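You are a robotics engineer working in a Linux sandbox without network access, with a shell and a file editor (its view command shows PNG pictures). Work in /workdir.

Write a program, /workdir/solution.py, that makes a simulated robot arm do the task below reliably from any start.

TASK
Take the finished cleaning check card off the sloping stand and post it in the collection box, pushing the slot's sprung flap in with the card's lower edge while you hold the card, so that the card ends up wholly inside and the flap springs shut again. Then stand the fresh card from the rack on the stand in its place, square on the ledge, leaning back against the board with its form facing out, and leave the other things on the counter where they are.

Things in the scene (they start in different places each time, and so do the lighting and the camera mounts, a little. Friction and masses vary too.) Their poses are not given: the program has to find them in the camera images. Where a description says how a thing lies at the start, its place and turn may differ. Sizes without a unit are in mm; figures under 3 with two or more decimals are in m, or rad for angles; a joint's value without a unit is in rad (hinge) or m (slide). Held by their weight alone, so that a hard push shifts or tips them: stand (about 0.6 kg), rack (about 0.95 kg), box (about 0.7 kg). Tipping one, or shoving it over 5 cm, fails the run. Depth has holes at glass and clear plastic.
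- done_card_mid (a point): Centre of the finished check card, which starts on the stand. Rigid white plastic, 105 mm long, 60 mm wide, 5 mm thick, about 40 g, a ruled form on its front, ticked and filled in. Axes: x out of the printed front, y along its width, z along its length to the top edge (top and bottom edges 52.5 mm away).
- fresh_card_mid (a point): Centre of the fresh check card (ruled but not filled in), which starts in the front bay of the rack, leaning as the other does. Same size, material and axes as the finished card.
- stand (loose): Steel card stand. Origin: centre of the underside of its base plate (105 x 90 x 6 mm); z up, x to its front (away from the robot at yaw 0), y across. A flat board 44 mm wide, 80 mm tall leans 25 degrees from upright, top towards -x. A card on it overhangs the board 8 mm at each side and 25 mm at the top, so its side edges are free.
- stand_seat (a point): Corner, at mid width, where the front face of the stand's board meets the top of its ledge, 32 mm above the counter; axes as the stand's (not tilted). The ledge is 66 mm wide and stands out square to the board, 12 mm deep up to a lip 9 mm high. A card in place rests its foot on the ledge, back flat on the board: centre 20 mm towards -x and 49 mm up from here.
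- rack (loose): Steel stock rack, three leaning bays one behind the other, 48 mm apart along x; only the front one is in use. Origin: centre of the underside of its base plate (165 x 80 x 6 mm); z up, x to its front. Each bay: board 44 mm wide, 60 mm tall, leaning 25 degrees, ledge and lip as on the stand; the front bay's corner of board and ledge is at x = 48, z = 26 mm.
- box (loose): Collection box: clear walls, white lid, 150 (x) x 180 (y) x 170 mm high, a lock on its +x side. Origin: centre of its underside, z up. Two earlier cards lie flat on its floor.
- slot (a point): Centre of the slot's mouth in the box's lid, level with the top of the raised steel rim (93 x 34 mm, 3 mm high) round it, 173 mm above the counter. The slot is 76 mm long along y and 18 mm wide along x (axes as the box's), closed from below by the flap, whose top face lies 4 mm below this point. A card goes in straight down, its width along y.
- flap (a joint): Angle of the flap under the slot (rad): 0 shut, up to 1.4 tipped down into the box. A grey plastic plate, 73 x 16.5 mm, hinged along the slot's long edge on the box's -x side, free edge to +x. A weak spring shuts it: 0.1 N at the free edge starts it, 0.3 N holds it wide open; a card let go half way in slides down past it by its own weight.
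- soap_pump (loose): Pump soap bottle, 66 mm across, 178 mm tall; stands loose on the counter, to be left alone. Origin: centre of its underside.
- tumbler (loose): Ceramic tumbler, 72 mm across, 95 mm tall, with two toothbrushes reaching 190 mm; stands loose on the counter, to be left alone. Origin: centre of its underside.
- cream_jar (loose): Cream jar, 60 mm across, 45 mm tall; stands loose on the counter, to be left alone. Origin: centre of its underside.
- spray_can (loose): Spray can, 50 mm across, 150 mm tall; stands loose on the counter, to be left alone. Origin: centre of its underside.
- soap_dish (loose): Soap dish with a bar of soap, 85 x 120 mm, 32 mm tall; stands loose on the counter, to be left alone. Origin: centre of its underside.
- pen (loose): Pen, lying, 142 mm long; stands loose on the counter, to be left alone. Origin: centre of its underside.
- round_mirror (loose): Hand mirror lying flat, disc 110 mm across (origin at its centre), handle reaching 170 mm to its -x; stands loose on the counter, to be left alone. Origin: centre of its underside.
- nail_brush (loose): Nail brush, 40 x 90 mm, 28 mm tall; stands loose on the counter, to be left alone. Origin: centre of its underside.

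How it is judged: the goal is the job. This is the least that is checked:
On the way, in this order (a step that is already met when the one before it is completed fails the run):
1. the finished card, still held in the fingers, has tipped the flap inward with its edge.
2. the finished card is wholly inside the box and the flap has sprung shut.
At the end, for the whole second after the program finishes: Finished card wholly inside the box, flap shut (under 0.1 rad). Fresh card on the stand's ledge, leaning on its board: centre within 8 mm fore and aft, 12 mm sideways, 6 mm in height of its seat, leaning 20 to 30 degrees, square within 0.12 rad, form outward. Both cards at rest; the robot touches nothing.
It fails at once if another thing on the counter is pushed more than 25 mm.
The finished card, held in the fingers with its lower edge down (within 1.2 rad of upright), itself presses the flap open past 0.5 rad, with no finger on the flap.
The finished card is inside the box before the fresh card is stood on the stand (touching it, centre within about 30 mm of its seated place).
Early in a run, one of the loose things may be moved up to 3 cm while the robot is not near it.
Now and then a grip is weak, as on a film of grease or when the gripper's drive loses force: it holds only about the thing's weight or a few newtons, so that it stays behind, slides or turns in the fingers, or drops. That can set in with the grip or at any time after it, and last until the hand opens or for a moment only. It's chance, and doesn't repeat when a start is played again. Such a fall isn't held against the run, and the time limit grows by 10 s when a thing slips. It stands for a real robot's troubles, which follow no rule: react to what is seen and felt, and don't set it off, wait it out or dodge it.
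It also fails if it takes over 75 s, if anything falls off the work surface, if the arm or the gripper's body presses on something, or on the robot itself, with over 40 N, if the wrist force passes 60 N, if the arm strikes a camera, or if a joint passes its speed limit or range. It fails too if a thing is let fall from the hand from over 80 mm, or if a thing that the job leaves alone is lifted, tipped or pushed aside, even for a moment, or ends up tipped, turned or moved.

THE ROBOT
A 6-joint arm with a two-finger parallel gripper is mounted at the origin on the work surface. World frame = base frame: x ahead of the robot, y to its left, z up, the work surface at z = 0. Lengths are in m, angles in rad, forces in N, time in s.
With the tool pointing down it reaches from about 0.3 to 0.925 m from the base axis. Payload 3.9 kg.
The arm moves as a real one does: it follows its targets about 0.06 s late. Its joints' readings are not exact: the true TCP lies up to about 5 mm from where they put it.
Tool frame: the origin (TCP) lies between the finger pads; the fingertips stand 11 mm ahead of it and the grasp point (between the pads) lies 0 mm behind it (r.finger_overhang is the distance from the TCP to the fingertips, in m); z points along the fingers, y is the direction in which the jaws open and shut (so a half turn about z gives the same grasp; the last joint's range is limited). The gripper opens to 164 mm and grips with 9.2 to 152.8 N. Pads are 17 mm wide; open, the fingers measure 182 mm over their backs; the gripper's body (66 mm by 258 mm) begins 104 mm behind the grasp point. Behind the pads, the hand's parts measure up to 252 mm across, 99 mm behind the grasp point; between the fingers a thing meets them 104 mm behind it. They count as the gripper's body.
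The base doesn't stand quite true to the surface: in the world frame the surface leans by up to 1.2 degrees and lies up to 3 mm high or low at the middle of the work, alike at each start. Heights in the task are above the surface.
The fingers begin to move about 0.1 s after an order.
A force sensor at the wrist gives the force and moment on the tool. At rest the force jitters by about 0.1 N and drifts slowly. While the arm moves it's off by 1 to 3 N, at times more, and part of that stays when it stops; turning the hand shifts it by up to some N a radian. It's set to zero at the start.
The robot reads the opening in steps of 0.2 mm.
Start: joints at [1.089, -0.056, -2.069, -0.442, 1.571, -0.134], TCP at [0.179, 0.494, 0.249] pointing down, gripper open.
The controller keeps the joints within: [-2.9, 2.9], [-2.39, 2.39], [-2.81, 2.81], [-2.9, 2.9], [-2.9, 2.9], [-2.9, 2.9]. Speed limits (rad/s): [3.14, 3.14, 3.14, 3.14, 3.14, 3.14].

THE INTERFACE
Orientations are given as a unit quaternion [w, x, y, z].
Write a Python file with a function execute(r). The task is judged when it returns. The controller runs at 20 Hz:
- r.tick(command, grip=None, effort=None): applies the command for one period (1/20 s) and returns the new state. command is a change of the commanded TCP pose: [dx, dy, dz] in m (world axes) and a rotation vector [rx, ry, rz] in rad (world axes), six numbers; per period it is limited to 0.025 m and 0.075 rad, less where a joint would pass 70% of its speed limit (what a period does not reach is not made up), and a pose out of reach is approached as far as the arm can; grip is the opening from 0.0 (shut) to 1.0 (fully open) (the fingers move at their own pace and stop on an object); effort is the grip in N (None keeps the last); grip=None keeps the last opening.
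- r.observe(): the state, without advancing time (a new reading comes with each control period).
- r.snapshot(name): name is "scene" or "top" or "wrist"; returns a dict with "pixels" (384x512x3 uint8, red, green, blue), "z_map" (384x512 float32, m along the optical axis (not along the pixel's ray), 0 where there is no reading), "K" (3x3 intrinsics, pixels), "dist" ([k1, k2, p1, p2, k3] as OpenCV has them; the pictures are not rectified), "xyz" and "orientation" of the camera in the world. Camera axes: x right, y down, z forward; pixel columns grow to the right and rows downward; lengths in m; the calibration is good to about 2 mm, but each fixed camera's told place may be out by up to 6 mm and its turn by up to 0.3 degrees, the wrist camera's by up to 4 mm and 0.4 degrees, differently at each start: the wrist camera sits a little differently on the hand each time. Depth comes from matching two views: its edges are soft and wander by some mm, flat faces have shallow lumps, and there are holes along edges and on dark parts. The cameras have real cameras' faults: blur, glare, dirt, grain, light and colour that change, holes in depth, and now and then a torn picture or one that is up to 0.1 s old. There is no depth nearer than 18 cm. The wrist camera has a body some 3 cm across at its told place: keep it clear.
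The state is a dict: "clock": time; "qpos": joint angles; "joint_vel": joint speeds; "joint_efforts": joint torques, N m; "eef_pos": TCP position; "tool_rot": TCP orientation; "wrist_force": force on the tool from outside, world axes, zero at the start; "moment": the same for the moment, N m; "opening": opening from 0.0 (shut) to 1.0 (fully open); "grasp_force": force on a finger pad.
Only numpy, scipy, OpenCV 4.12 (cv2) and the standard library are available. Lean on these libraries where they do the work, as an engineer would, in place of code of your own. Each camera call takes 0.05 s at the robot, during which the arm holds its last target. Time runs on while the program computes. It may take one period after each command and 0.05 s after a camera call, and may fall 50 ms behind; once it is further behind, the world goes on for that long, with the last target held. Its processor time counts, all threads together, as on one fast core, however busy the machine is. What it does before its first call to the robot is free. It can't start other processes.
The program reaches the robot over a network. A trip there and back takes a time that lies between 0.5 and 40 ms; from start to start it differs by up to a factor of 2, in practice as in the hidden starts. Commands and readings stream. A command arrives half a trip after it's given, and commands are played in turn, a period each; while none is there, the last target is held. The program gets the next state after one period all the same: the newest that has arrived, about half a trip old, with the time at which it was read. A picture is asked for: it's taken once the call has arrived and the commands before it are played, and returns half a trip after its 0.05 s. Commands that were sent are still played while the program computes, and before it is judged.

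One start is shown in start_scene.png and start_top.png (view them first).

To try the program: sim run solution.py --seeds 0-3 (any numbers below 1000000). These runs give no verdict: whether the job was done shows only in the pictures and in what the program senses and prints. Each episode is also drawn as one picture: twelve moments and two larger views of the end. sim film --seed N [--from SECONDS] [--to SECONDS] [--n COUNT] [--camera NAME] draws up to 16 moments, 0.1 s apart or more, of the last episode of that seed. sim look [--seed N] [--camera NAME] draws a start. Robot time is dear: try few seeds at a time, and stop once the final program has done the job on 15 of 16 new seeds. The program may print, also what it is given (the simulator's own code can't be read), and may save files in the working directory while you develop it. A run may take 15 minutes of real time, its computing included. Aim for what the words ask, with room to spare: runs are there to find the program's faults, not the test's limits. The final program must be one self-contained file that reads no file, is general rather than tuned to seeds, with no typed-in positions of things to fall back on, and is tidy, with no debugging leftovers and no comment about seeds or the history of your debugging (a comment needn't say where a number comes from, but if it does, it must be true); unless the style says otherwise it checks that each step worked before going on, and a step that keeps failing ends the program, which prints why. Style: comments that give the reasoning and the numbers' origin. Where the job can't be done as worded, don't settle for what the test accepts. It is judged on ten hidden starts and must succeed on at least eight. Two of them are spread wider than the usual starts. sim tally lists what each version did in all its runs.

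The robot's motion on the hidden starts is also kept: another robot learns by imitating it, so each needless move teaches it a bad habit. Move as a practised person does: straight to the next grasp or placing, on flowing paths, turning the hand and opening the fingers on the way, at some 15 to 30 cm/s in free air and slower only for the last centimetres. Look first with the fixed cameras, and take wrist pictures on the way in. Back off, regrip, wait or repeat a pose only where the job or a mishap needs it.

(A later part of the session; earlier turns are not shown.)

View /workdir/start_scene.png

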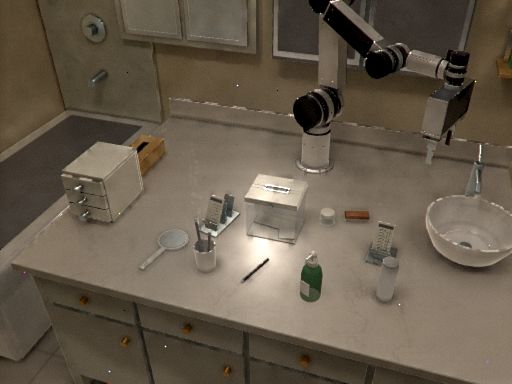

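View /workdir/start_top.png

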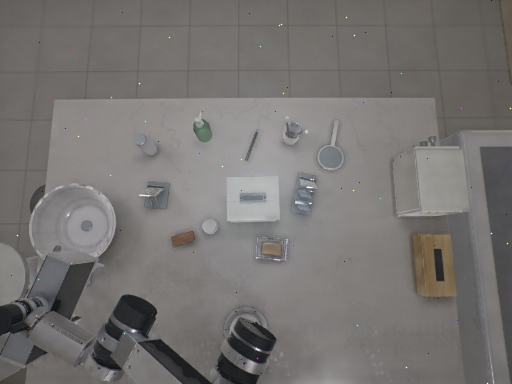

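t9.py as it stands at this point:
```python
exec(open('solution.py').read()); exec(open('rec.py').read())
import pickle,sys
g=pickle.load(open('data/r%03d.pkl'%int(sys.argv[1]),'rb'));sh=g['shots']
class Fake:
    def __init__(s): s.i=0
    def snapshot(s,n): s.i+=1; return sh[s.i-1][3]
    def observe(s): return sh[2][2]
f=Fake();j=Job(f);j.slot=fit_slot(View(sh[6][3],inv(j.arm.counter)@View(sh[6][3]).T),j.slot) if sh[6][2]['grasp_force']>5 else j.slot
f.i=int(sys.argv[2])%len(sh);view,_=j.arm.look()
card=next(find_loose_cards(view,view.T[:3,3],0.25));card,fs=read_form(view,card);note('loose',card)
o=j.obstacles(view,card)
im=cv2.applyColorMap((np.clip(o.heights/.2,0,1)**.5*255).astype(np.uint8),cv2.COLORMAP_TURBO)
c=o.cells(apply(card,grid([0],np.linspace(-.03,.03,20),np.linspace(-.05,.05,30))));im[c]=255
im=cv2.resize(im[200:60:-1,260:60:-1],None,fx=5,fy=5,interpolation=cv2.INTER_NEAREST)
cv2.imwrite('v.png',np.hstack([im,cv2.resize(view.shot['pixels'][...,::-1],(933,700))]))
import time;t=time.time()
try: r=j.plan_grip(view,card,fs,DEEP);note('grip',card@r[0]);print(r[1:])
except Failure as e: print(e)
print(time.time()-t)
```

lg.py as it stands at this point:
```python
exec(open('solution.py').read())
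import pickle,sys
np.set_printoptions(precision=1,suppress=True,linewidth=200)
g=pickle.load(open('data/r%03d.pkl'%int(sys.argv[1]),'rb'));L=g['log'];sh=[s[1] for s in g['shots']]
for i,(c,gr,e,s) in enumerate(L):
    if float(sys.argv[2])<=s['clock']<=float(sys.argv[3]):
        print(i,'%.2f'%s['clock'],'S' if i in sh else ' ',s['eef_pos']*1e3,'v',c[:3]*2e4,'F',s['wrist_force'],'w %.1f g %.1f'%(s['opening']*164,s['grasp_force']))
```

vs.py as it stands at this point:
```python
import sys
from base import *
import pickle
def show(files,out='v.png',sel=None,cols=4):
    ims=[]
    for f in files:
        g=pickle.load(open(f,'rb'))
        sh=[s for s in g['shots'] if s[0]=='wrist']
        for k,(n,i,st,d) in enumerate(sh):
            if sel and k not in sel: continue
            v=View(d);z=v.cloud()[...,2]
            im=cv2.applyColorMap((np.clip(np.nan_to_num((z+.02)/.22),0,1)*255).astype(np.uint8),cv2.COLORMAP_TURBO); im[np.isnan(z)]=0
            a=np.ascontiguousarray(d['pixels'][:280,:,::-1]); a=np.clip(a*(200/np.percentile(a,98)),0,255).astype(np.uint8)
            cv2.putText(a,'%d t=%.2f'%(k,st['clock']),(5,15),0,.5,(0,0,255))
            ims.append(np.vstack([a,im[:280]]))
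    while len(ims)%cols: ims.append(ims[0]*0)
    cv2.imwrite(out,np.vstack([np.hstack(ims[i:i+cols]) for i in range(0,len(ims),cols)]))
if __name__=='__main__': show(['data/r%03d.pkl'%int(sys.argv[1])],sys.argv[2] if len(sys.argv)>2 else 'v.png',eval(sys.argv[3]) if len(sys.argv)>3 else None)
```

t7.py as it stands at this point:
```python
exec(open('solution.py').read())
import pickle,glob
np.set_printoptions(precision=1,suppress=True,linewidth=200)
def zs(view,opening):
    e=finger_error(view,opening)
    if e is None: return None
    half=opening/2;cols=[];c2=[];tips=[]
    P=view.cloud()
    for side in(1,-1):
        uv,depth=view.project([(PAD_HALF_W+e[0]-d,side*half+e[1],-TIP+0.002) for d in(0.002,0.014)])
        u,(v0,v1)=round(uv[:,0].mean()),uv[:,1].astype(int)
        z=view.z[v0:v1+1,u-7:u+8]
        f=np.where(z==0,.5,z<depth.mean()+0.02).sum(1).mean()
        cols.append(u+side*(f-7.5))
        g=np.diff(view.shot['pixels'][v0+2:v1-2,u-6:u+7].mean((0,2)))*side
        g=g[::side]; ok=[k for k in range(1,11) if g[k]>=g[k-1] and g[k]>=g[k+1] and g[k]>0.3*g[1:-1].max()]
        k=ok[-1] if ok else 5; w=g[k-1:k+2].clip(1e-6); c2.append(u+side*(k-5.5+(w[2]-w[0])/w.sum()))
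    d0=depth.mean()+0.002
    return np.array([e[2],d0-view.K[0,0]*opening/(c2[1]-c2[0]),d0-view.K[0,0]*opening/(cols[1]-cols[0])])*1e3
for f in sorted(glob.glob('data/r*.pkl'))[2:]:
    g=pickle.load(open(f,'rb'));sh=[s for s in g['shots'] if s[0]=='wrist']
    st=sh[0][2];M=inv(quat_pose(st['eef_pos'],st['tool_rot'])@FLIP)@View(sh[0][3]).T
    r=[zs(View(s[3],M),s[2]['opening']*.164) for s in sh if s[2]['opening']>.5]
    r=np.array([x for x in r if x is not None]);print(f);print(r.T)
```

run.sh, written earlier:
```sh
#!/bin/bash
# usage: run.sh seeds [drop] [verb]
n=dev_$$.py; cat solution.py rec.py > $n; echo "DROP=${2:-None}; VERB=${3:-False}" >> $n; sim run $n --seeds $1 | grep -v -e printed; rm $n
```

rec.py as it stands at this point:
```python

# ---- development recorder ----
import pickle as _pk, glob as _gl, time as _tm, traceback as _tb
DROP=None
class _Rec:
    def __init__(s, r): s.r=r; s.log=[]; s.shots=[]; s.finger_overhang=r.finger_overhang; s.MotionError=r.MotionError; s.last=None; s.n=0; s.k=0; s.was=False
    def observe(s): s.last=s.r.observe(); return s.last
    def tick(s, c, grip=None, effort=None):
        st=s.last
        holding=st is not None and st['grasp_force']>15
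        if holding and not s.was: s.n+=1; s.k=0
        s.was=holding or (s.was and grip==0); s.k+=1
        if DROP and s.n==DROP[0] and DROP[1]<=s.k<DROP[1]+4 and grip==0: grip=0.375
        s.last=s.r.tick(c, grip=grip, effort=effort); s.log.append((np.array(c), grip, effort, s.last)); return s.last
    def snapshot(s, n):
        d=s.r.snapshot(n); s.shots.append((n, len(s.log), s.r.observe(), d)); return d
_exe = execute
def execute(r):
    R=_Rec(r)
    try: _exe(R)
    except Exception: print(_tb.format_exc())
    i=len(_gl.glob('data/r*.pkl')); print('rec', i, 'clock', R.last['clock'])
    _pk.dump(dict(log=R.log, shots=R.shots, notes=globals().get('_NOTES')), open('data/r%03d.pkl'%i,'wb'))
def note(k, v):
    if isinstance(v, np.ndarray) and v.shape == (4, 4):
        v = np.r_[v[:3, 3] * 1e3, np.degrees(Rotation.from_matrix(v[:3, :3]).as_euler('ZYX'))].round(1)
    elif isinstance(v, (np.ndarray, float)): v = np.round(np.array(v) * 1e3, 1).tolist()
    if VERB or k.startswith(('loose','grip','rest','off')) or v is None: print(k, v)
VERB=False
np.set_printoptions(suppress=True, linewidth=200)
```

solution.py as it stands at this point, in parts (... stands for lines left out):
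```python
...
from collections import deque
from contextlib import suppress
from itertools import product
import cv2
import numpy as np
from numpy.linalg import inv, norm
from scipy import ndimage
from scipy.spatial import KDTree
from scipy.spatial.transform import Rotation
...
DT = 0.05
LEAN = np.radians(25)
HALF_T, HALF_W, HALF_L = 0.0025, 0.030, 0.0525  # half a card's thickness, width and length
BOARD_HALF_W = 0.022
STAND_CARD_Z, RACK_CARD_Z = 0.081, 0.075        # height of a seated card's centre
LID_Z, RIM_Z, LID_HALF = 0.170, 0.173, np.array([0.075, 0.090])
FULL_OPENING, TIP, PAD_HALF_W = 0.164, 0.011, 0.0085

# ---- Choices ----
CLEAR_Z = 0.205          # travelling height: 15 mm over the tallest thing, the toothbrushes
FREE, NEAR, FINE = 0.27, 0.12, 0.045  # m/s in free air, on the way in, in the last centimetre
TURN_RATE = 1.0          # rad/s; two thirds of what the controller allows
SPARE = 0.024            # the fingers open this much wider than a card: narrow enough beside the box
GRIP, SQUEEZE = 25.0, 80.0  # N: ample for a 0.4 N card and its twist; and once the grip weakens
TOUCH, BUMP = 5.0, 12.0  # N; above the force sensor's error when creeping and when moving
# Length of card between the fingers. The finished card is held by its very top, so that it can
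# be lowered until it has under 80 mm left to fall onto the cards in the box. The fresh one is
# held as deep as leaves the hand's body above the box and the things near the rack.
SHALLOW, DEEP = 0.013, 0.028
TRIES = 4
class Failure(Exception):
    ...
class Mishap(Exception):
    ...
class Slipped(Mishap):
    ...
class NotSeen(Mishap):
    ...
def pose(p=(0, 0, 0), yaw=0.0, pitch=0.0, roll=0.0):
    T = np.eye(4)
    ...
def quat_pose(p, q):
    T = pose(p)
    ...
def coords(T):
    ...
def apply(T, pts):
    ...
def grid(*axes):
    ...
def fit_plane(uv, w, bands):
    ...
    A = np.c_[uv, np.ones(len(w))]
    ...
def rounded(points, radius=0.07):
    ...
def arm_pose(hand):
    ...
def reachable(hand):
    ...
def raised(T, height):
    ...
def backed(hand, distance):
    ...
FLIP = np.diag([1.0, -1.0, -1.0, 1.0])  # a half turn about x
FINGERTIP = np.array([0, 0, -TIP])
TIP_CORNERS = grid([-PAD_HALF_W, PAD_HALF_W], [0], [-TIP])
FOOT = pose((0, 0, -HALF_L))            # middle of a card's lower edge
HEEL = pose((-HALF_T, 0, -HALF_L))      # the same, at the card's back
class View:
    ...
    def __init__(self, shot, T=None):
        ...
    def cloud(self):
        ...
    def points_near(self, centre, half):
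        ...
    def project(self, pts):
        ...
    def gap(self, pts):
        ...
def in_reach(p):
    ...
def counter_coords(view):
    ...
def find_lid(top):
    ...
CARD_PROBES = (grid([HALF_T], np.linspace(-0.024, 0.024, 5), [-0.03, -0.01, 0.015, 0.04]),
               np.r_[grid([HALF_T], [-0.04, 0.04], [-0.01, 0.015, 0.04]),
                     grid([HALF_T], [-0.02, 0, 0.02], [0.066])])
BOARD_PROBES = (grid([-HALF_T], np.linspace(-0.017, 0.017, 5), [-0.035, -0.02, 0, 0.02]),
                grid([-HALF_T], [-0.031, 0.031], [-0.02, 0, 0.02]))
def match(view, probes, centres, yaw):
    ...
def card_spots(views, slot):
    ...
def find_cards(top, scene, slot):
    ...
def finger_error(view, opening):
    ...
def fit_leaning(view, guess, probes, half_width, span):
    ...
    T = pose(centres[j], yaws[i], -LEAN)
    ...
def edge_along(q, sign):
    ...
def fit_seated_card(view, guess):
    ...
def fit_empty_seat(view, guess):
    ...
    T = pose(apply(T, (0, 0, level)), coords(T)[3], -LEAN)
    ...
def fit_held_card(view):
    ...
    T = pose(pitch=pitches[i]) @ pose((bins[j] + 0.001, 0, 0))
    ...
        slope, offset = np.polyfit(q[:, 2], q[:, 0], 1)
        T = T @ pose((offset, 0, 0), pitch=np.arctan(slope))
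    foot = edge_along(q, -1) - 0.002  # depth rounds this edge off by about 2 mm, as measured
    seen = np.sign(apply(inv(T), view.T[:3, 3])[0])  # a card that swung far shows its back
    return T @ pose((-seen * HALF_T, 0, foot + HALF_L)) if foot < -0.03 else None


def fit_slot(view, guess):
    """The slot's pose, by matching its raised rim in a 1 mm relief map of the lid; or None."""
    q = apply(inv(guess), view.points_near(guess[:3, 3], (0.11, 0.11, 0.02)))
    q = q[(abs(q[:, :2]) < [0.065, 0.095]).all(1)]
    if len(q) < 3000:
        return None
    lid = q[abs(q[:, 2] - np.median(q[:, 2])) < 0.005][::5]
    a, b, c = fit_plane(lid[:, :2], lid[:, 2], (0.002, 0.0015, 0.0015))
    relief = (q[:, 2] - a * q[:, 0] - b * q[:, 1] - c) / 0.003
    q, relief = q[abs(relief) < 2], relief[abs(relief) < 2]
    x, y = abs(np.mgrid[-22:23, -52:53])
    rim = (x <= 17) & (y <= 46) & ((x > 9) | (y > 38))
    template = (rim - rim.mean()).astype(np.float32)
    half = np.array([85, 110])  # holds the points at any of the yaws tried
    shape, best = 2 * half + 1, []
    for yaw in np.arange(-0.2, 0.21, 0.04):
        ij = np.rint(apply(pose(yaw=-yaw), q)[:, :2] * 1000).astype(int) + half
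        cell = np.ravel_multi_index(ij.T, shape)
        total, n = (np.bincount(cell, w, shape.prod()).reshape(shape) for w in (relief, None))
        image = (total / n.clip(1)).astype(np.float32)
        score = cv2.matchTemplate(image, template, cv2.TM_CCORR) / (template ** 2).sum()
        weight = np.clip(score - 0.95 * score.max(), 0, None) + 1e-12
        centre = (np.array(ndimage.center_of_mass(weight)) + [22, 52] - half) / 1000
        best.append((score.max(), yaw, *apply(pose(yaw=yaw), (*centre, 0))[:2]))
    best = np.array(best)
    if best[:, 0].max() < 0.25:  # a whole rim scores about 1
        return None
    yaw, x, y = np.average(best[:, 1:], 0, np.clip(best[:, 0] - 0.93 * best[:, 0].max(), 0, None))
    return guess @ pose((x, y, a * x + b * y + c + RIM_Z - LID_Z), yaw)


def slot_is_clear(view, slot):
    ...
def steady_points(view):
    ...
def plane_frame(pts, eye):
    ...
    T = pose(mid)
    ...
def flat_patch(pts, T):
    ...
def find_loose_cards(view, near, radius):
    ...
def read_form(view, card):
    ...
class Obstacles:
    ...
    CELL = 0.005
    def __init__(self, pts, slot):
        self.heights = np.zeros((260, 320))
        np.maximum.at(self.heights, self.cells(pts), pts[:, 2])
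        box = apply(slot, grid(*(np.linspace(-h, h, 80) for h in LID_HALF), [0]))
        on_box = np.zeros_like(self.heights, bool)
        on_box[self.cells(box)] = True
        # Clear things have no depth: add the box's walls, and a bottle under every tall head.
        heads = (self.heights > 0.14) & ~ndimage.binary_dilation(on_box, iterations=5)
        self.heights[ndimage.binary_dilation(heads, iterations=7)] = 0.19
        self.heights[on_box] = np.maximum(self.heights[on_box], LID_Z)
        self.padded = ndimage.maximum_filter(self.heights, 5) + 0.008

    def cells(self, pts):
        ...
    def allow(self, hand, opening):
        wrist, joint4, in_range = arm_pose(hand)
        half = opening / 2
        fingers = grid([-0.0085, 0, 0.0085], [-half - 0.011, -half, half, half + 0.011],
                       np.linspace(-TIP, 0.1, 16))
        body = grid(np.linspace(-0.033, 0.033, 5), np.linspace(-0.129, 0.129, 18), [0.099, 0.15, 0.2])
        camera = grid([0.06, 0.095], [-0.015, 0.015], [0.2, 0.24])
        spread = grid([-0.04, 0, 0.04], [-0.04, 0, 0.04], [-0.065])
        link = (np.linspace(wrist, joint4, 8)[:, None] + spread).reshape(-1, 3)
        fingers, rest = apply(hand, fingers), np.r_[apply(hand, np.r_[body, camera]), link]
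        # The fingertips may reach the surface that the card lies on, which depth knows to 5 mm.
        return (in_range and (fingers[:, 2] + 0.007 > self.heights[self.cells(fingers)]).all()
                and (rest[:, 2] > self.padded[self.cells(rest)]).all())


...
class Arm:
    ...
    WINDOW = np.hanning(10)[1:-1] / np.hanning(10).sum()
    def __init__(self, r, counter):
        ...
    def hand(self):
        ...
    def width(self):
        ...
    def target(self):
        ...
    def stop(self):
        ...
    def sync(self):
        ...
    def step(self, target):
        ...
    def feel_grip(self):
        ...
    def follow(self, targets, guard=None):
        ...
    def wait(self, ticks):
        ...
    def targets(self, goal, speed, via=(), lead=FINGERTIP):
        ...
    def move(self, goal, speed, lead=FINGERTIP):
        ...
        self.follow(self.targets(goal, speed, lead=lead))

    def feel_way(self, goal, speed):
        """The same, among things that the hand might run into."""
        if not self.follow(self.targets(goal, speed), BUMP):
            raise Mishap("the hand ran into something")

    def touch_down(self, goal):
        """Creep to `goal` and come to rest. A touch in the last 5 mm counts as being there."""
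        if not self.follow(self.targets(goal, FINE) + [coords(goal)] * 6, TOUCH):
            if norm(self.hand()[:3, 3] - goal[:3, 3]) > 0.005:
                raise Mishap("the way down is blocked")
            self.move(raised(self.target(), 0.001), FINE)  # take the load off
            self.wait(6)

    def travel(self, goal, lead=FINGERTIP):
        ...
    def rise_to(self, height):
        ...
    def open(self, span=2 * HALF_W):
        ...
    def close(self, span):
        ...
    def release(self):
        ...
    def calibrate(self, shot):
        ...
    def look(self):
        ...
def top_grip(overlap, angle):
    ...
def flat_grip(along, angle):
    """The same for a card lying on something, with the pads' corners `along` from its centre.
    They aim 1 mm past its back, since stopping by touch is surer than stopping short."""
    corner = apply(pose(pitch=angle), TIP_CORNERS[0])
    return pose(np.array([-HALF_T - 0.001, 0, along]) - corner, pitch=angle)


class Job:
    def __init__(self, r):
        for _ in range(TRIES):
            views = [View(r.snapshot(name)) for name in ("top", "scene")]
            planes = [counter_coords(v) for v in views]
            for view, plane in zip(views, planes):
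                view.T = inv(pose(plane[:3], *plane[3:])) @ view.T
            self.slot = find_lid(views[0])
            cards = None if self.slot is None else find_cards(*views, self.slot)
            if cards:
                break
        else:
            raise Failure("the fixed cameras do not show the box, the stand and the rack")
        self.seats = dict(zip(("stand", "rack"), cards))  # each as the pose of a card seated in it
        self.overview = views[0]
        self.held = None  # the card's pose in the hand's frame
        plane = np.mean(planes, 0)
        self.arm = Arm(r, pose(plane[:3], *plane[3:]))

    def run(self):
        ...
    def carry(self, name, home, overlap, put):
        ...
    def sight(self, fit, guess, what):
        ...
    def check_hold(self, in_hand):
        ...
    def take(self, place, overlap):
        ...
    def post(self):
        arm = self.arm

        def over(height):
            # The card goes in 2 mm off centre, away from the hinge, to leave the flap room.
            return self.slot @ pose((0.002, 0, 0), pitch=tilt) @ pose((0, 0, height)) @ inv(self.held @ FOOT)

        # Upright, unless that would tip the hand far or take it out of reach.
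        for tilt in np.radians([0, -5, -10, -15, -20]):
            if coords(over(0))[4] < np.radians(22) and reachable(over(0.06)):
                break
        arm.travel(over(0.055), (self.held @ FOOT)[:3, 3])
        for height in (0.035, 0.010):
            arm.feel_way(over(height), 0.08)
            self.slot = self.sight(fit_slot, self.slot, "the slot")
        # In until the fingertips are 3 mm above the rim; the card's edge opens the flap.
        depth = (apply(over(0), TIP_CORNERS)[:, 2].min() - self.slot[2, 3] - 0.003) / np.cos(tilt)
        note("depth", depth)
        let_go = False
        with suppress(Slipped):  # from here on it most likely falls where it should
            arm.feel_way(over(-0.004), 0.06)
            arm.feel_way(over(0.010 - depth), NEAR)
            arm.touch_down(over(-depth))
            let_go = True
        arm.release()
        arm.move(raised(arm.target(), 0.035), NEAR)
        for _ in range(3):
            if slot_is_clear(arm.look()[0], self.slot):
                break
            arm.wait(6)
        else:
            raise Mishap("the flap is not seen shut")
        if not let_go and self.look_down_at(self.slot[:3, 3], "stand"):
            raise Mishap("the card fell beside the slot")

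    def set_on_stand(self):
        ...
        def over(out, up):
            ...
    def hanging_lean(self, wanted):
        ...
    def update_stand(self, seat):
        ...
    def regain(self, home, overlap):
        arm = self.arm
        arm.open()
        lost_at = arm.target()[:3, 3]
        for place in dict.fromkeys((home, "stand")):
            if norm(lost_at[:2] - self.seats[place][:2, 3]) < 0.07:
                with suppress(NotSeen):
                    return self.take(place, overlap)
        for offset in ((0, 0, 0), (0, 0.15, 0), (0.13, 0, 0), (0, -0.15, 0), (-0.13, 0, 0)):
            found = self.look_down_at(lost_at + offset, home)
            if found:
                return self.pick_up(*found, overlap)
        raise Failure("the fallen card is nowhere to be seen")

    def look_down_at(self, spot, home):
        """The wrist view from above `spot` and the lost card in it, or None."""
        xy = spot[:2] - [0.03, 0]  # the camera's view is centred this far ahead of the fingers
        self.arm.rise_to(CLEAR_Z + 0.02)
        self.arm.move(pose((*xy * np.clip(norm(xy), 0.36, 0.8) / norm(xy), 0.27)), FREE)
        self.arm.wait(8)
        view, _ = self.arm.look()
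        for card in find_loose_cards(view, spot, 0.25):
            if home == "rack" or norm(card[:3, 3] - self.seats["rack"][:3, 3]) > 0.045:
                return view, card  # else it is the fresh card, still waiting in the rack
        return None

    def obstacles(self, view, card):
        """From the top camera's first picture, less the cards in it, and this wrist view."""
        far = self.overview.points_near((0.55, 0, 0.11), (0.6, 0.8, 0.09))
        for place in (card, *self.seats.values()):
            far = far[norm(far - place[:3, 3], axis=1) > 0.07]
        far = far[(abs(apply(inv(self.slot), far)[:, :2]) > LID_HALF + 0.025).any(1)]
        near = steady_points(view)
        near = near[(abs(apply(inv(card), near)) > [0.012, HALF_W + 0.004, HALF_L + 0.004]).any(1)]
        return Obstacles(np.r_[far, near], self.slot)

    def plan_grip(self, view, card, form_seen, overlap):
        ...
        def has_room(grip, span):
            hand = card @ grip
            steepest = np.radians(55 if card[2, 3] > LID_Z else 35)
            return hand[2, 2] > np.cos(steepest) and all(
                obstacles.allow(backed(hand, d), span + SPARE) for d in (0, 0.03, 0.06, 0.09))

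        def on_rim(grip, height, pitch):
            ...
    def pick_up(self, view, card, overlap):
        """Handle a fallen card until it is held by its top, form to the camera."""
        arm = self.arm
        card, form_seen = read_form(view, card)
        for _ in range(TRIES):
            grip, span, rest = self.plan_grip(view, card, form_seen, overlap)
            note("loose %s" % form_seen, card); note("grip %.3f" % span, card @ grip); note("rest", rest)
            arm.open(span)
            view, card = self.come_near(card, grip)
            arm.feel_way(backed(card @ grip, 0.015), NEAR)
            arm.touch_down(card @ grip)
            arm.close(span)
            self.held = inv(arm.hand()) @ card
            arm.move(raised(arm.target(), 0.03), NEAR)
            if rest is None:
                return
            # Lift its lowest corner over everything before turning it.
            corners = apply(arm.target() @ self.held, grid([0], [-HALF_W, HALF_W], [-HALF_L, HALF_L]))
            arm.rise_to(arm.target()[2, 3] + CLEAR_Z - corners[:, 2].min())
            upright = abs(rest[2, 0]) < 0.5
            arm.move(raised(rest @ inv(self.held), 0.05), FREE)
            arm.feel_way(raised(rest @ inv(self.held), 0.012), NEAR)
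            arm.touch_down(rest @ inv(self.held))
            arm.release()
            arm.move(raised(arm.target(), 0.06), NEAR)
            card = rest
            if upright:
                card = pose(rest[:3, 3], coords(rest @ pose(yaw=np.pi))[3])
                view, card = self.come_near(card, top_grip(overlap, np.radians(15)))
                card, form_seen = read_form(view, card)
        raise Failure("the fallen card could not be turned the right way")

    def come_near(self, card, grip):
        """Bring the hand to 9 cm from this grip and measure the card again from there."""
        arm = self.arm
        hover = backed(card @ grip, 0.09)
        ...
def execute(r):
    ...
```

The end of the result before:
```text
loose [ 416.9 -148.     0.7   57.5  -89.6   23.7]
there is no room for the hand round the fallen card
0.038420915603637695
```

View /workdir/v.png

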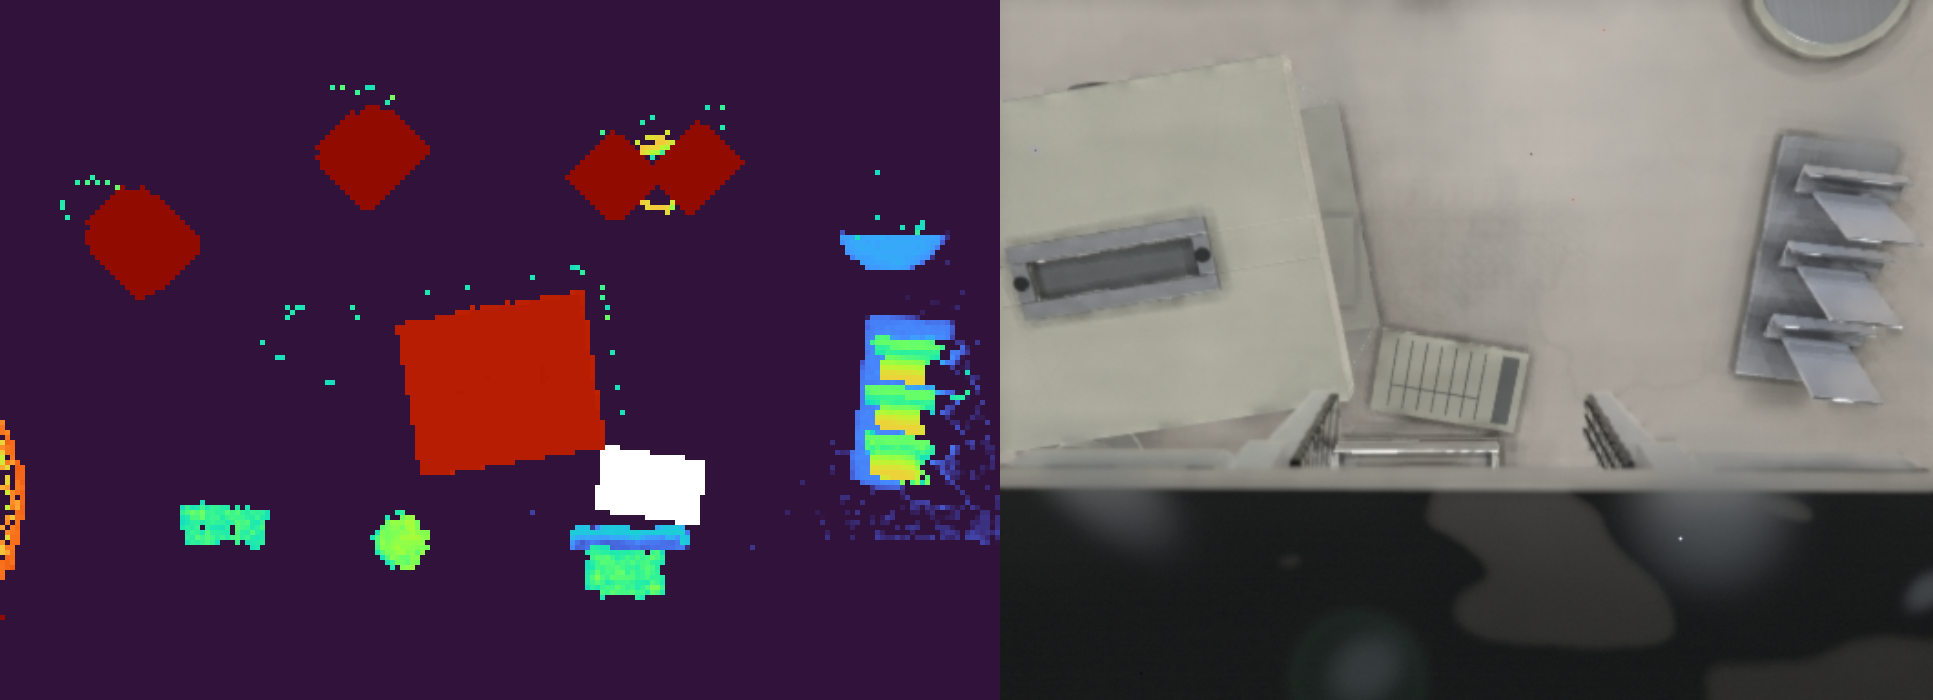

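```bash
cd /workdir; python3 - <<'E'
s=open('solution.py').read()
def rep(a,b):
    global s
    assert s.count(a)==1,(a,s.count(a)); s=s.replace(a,b)
rep('''TURN_RATE = 1.0 ''','''CREEP = 0.01             # m/s towards the counter, which does not give at all
TURN_RATE = 1.0 ''')
rep('''    def touch_down(self, goal):
        """Creep to `goal` and come to rest. A touch in the last 5 mm counts as being there."""
        if not self.follow(self.targets(goal, FINE)''','''    def touch_down(self, goal, speed=FINE):
        """Ease to `goal` and come to rest. A touch in the last 5 mm counts as being there."""
        if not self.follow(self.targets(goal, speed)''')
rep('''    They aim 1 mm past its back, since stopping by touch is surer than stopping short."""''','''    They stop 1 mm short of its back, to stay off the surface under it."""''')
rep('[-HALF_T - 0.001, 0, along]','[-HALF_T + 0.001, 0, along]')
rep('''            arm.feel_way(backed(card @ grip, 0.015), NEAR)
            arm.touch_down(card @ grip)
''','''            arm.feel_way(backed(card @ grip, 0.02), NEAR)
            arm.feel_way(backed(card @ grip, 0.006), FINE)
            arm.touch_down(card @ grip, CREEP)
''')
rep('''            arm.feel_way(raised(rest @ inv(self.held), 0.012), NEAR)
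            arm.touch_down(rest @ inv(self.held))
''','''            arm.feel_way(raised(rest @ inv(self.held), 0.02), NEAR)
            arm.feel_way(raised(rest @ inv(self.held), 0.006), FINE)
            arm.touch_down(rest @ inv(self.held), CREEP)
''')
rep('self.heights = np.zeros((260, 320))','self.heights = np.full((260, 320), -0.005)')
rep('on_box], LID_Z)','on_box], slot[2, 3] + LID_Z - RIM_Z)')
rep('''        # The fingertips may reach the surface that the card lies on, which depth knows to 5 mm.
        return (in_range and (fingers[:, 2] + 0.007 >''','''        # The fingertips come right down to the surface under the card, so allow for its noise.
        return (in_range and (fingers[:, 2] + 0.003 >''')
rep('''        near = steady_points(view)
''','''        far = far[~(view.gap(far) > 0.015)]  # the wrist camera sees that nothing is there
        near = steady_points(view)
''')
rep('''        near = near[(abs(apply(inv(card), near)) > [0.012, HALF_W + 0.004, HALF_L + 0.004]).any(1)]
        return Obstacles(np.r_[far, near], self.slot)''','''        return Obstacles(np.r_[far, off_card(near, card)], self.slot)''')
rep('''        near = steady_points(view)
        return Obstacles(np.r_[far, off_card(near, card)], self.slot)''','''        return Obstacles(np.r_[far, off_card(steady_points(view), card)], self.slot)''')
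rep('''def fit_slot(view, guess):
    """The slot's pose, by matching its raised rim in a 1 mm relief map of the lid; or None."""
    q = apply(inv(guess), view.points_near(guess[:3, 3], (0.11, 0.11, 0.02)))
''','''def off_card(pts, card):
    return pts[(abs(apply(inv(card), pts)) > [0.012, HALF_W + 0.004, HALF_L + 0.004]).any(1)]


def fit_slot(view, guess, fallen_card=None):
    """The slot's pose, by matching its raised rim in a 1 mm relief map of the lid; or None."""
    pts = view.points_near(guess[:3, 3], (0.11, 0.11, 0.02))
    q = apply(inv(guess), pts if fallen_card is None else off_card(pts, fallen_card))
''')
rep('''        self.held = None  # the card's pose in the hand's frame
''','''        self.held = None        # the card's pose in the hand's frame
        self.slot_seen = False  # by the wrist camera
''')
rep('''            self.slot = self.sight(fit_slot, self.slot, "the slot")
''','''            self.slot, self.slot_seen = self.sight(fit_slot, self.slot, "the slot"), True
''')
rep('''        if not let_go and self.look_down_at(self.slot[:3, 3], "stand"):''','''        if not let_go and self.look_for_card(self.slot[:3, 3], "stand"):''')
rep('found = self.look_down_at(lost_at + offset, home)','found = self.look_for_card(lost_at + offset, home)')
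rep('''    def look_down_at(self, spot, home):
        """The wrist view from above `spot` and the lost card in it, or None."""
''','''    def look_down_at(self, spot):
''')
rep('''        view, _ = self.arm.look()
        for card in find_loose_cards(view, spot, 0.25):''','''        return self.arm.look()[0]

    def look_for_card(self, spot, home):
        """The wrist view from above `spot` and the lost card in it, or None."""
        view = self.look_down_at(spot)
        for card in find_loose_cards(view, spot, 0.25):''')
rep('''        card, form_seen = read_form(view, card)
        for _ in range(TRIES):
''','''        card, form_seen = read_form(view, card)
        if not self.slot_seen:
            slot = fit_slot(view, self.slot, card)
            if slot is None and card[2, 3] < LID_Z - 0.01:
                slot = fit_slot(self.look_down_at(self.slot[:3, 3]), self.slot)
            self.slot = self.slot if slot is None else slot
        for _ in range(TRIES):
''')
rep('np.radians(55 if card[2, 3] > LID_Z else 35)','np.radians(55 if card[2, 3] > LID_Z - 0.01 else 35)')
open('solution.py','w').write(s)
s=open('rec.py').read()
s=s.replace("        s.last=s.r.tick(c, grip=grip, effort=effort);","        if st is not None and np.linalg.norm(st['wrist_force'])>7: print('   force',round(st['clock'],2),st['wrist_force'].round(1),(st['eef_pos']*1e3).round(1))\n        s.last=s.r.tick(c, grip=grip, effort=effort);")
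s+="import warnings; warnings.simplefilter('ignore')\n"
open('rec.py','w').write(s)
E
./run.sh 11 "(1,26)" True; ./run.sh 9 "(2,36)"
```

```text
seed 11: ran (32.51 s, 0.38 s of it while the program computed)
  peaks (forces smoothed over 0.04 s; joint_speed as a share of its limit): {'wrist_N': 26.96, 'joint_speed': 0.46}
    the card on the stand [507.4 427.6  78.1  -9.2 -24.8   0. ]
    the card on the stand [507.8 428.2  77.7 -10.1 -25.2   0. ]
    4.9 s, finished card: the card slipped out of the fingers
    loose True [468.3 308.7  -2.7 133.1 -89.9 164.7]
    grip 0.060 [472.3 301.2   6.8 -62.2  -0.1   0. ]
    rest [ 520.2  113.1  171.8 -102.6  -90.     0. ]
       force 9.69 [-14.1  -6.3  21.5] [475.4 299.2  15.6]
       force 9.74 [-15.7  -7.   23.7] [475.5 299.2  15.6]
       force 9.79 [-11.9  -4.9  16. ] [475.4 299.2  15.6]
       force 9.84 [-9.8 -3.6 13.5] [475.4 299.2  15.6]
       force 9.89 [-6.8 -2.  10.1] [475.4 299.2  15.7]
    loose True [ 520.2  113.1  171.8 -102.6  -90.     0. ]
    grip 0.060 [ 529.7  155.6  183.9 -102.6  -50.     0. ]
    rest None
    held [ 17.2   0.  -41.6   0.  -38.7   0. ]
    the slot [518.1 113.1 169.1 -12.8   0.    0. ]
    held [ 16.6   0.  -40.9   0.  -38.6   0. ]
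    the slot [517.9 113.2 169.1 -12.    0.    0. ]
    depth 82.2
    the card on the rack [ 619.2 -183.5   71.3    1.3  -24.8   -0. ]
    the card on the rack [ 619.4 -183.    71.6    0.9  -24.9    0. ]
    held [  9.3   0.  -33.7   0.  -15.3   0. ]
    the stand [507.9 430.4  77.7  -9.6 -25.   -0. ]
    seat [507.9 430.4  77.7  -9.6 -25.   -0. ]
    held [  9.3   0.  -33.8   0.  -15.3   0. ]
    seat [508.5 430.4  77.7 -10.3 -25.    0. ]
    the card on the stand [507.9 429.5  77.7  -9.9 -25.1   0. ]
    off [-0.4 -1.   0.2  0.2 -0.1  0.1]
    rec 13 clock 31.1417
seed 11 drawn, picture: /workdir/pics/film_27_11.png
1 run
seed 9: ran (20.97 s, 1.45 s of it while the program computed)
  peaks (forces smoothed over 0.04 s; joint_speed as a share of its limit): {'wrist_N': 13.07, 'joint_speed': 0.42}
       force 7.48 [-1.6  1.1 10.4] [571.3  42.9 187.5]
       force 7.53 [-1.2  5.3 12.9] [571.5  43.4 187.6]
       force 7.58 [-0.8  2.  10.7] [571.5  43.6 187.6]
    13.0 s, fresh card: the card slipped out of the fingers
    Stopped: there is no room for the hand round the fallen card
    rec 14 clock 19.4917
seed 9 drawn, picture: /workdir/pics/film_28_9.png
1 run
```

```bash
cd /workdir; python3 t9.py 14 -1 2>&1 | tail -8; python3 lg.py 14 6.9 7.9; python3 lg.py 13 9.2 10.4; python3 vs.py 14 v2.png "[3,4,5,8,9,10,11,12]"; python3 t7.py 2>&1 | tail -12
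```

View /workdir/v.png

View /workdir/v2.png

```text
loose [431.5   0.    4.7 125.6 -89.4  34.4]
there is no room for the hand round the fallen card
0.04815864562988281
127 6.93   [571.1  42.3 208.4] v [  -1.6    0.6 -102.3] F [ 0.2 -0.7 -0.5] w 59.5 g 25.0
128 6.98   [570.9  42.3 203.1] v [ -1.4   0.5 -86.5] F [-0.8 -0.1 -0.7] w 59.5 g 25.0
129 7.03   [570.8  42.4 198.4] v [ -1.1   0.4 -69.5] F [-0.3 -0.8 -1.9] w 59.5 g 25.0
130 7.08   [570.8  42.5 194.7] v [ -0.8   0.3 -52.7] F [ 0.4 -0.9 -2.3] w 59.5 g 25.0
131 7.13   [570.7  42.5 191.9] v [ -0.6   0.2 -37.7] F [-0.1 -0.4 -2. ] w 59.5 g 25.0
132 7.18   [570.8  42.6 189.8] v [ -0.4   0.2 -25. ] F [ 0.3 -1.  -1.1] w 59.5 g 25.0
133 7.23   [570.8  42.6 188.5] v [ -0.2   0.1 -14.2] F [-0.2 -0.4 -1.7] w 59.5 g 25.0
134 7.28   [570.9  42.6 187.7] v [-0.1  0.  -5.9] F [-0.5 -0.5 -0.6] w 59.5 g 25.5
135 7.33   [570.9  42.7 187.4] v [-0.   0.  -1.3] F [-0.6 -0.1  0. ] w 59.5 g 27.1
136 7.38   [571.   42.8 187.3] v [0. 0. 0.] F [-0.6 -0.3  0.6] w 59.5 g 27.4
137 7.43   [571.1  42.9 187.4] v [0. 0. 0.] F [-1.2  0.5  5.2] w 61.9 g 2.8
138 7.48   [571.3  42.9 187.5] v [0. 0. 0.] F [-1.6  1.1 10.4] w 67.5 g 5.4
139 7.53   [571.5  43.4 187.6] v [ 0. -0.  3.] F [-1.2  5.3 12.9] w 74.3 g 6.6
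140 7.58   [571.5  43.6 187.6] v [ 0.2 -0.1 13.7] F [-0.8  2.  10.7] w 80.4 g 5.6
141 7.63   [571.5  43.5 187.7] v [ 0.5 -0.2 33.2] F [0.2 1.8 5. ] w 82.8 g 2.9
142 7.68   [570.8  43.5 188.3] v [ 0.9 -0.4 58.3] F [-0.4 -0.2 -1. ] w 83.6 g 0.0
143 7.73   [570.   43.3 190.1] v [ 1.3 -0.5 83.5] F [-0.6 -0.7 -2. ] w 83.8 g 0.0
144 7.78   [569.9  43.3 193.7] v [  1.6  -0.6 102.9] F [-1.1 -0.4 -2.2] w 83.9 g 0.0
145 7.89 S [571.2  43.1 201.9] v [  0.5  -7.6 110.4] F [ 0.4 -0.2 -2.3] w 83.9 g 0.0
168 9.24   [475.3 299.2  20.8] v [ -0.5   0.  -20.4] F [-0.3  0.1  0.1] w 83.9 g 0.0
169 9.29   [475.3 299.2  19.6] v [ -0.3   0.  -14.3] F [ 0.   0.6 -0.3] w 83.9 g 0.0
170 9.34   [475.3 299.2  18.8] v [ -0.3   0.  -11. ] F [-0.1  0.9  0. ] w 83.9 g 0.0
171 9.39   [475.3 299.2  18.3] v [ -0.2   0.  -10. ] F [-0.2  0.8  0.1] w 83.9 g 0.0
172 9.44   [475.3 299.2  17.8] v [ -0.2   0.  -10. ] F [-0.4  0.9  0.7] w 83.9 g 0.0
173 9.49   [475.4 299.2  17.3] v [ -0.2   0.  -10. ] F [-0.2  0.8  0.1] w 83.9 g 0.0
174 9.54   [475.3 299.2  16.8] v [ -0.2   0.  -10. ] F [-0.4  0.5 -0. ] w 83.9 g 0.0
175 9.59   [475.3 299.1  16.3] v [ -0.2   0.  -10. ] F [-0.4  0.4  0.4] w 83.9 g 0.0
176 9.64   [475.3 299.1  15.8] v [-0.2  0.  -9.7] F [0.1 0.6 0.4] w 83.9 g 0.1
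177 9.69   [475.4 299.2  15.6] v [-0.2  0.  -8.8] F [-14.1  -6.3  21.5] w 83.9 g 10.4
178 9.74   [475.5 299.2  15.6] v [ 5.4 -1.9 19.3] F [-15.7  -7.   23.7] w 83.8 g 11.3
179 9.79   [475.4 299.2  15.6] v [ 0.  -0.   1.8] F [-11.9  -4.9  16. ] w 83.8 g 7.5
180 9.84   [475.4 299.2  15.6] v [ 0.1 -0.   3.3] F [-9.8 -3.6 13.5] w 83.8 g 6.5
181 9.89   [475.4 299.2  15.7] v [ 0.1 -0.   4.3] F [-6.8 -2.  10.1] w 83.9 g 4.7
182 9.94   [475.3 299.1  15.7] v [ 0.1 -0.   4.3] F [-2.1  0.4  5. ] w 83.9 g 2.1
183 9.99   [475.3 299.1  15.7] v [ 0.1 -0.   3.3] F [0.2 1.6 1.7] w 83.9 g 0.6
184 10.04   [475.1 299.   15.8] v [ 0.  -0.   1.8] F [0.3 1.6 1.8] w 83.9 g 0.5
185 10.09   [475.  298.9  15.8] v [ 0.  -0.   0.5] F [0.4 1.  1.9] w 83.9 g 0.4
186 10.14   [474.9 298.8  15.8] v [0. 0. 0.] F [0.1 1.  1.2] w 83.9 g 0.2
187 10.19   [474.9 298.8  15.8] v [0. 0. 0.] F [0.1 0.8 0.7] w 81.6 g 0.1
188 10.24   [474.8 298.8  15.9] v [0. 0. 0.] F [-0.2  0.6  0.8] w 76.0 g 0.0
189 10.29   [474.8 298.8  15.9] v [0. 0. 0.] F [0.  0.5 0.8] w 69.0 g 0.0
190 10.34   [474.9 298.8  16. ] v [0. 0. 0.] F [-0.2  0.7  0.4] w 61.9 g 0.0
191 10.39   [475.  298.8  16.1] v [0. 0. 0.] F [0.1 0.8 0.1] w 59.3 g 25.0
data/r012.pkl
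[[  2.6   3.1   2.7 -30.6   0.2   2.   -0.5]
 [  2.9   1.7   6.    7.    2.2   2.    1.9]
 [  2.3   2.8   2.2 -28.   -0.    1.8  -0.9]]
data/r013.pkl
[[ -0.7   0.7   0.9   0.1   1.4   1.7 -23.4   2.3   0.7   1.1]
 [  0.6   7.7   7.7  -0.    0.2   0.1   0.1   0.6   0.1   7.8]
 [ -0.7   0.4   0.7  -0.1   1.2   1.6 -20.6   2.1   0.6   0.8]]
data/r014.pkl
[[  2.2   4.2   3.9 -30.7   4.1   3.5   2.    3.3   3.2   3.7   5.6]
 [  2.8   3.2   3.2   3.4   3.4   3.2   3.3   3.2   3.3   3.7   3.2]
 [  2.    3.8   3.6 -28.3   3.8   3.1   1.5   3.    2.7   3.3   5.3]]
```

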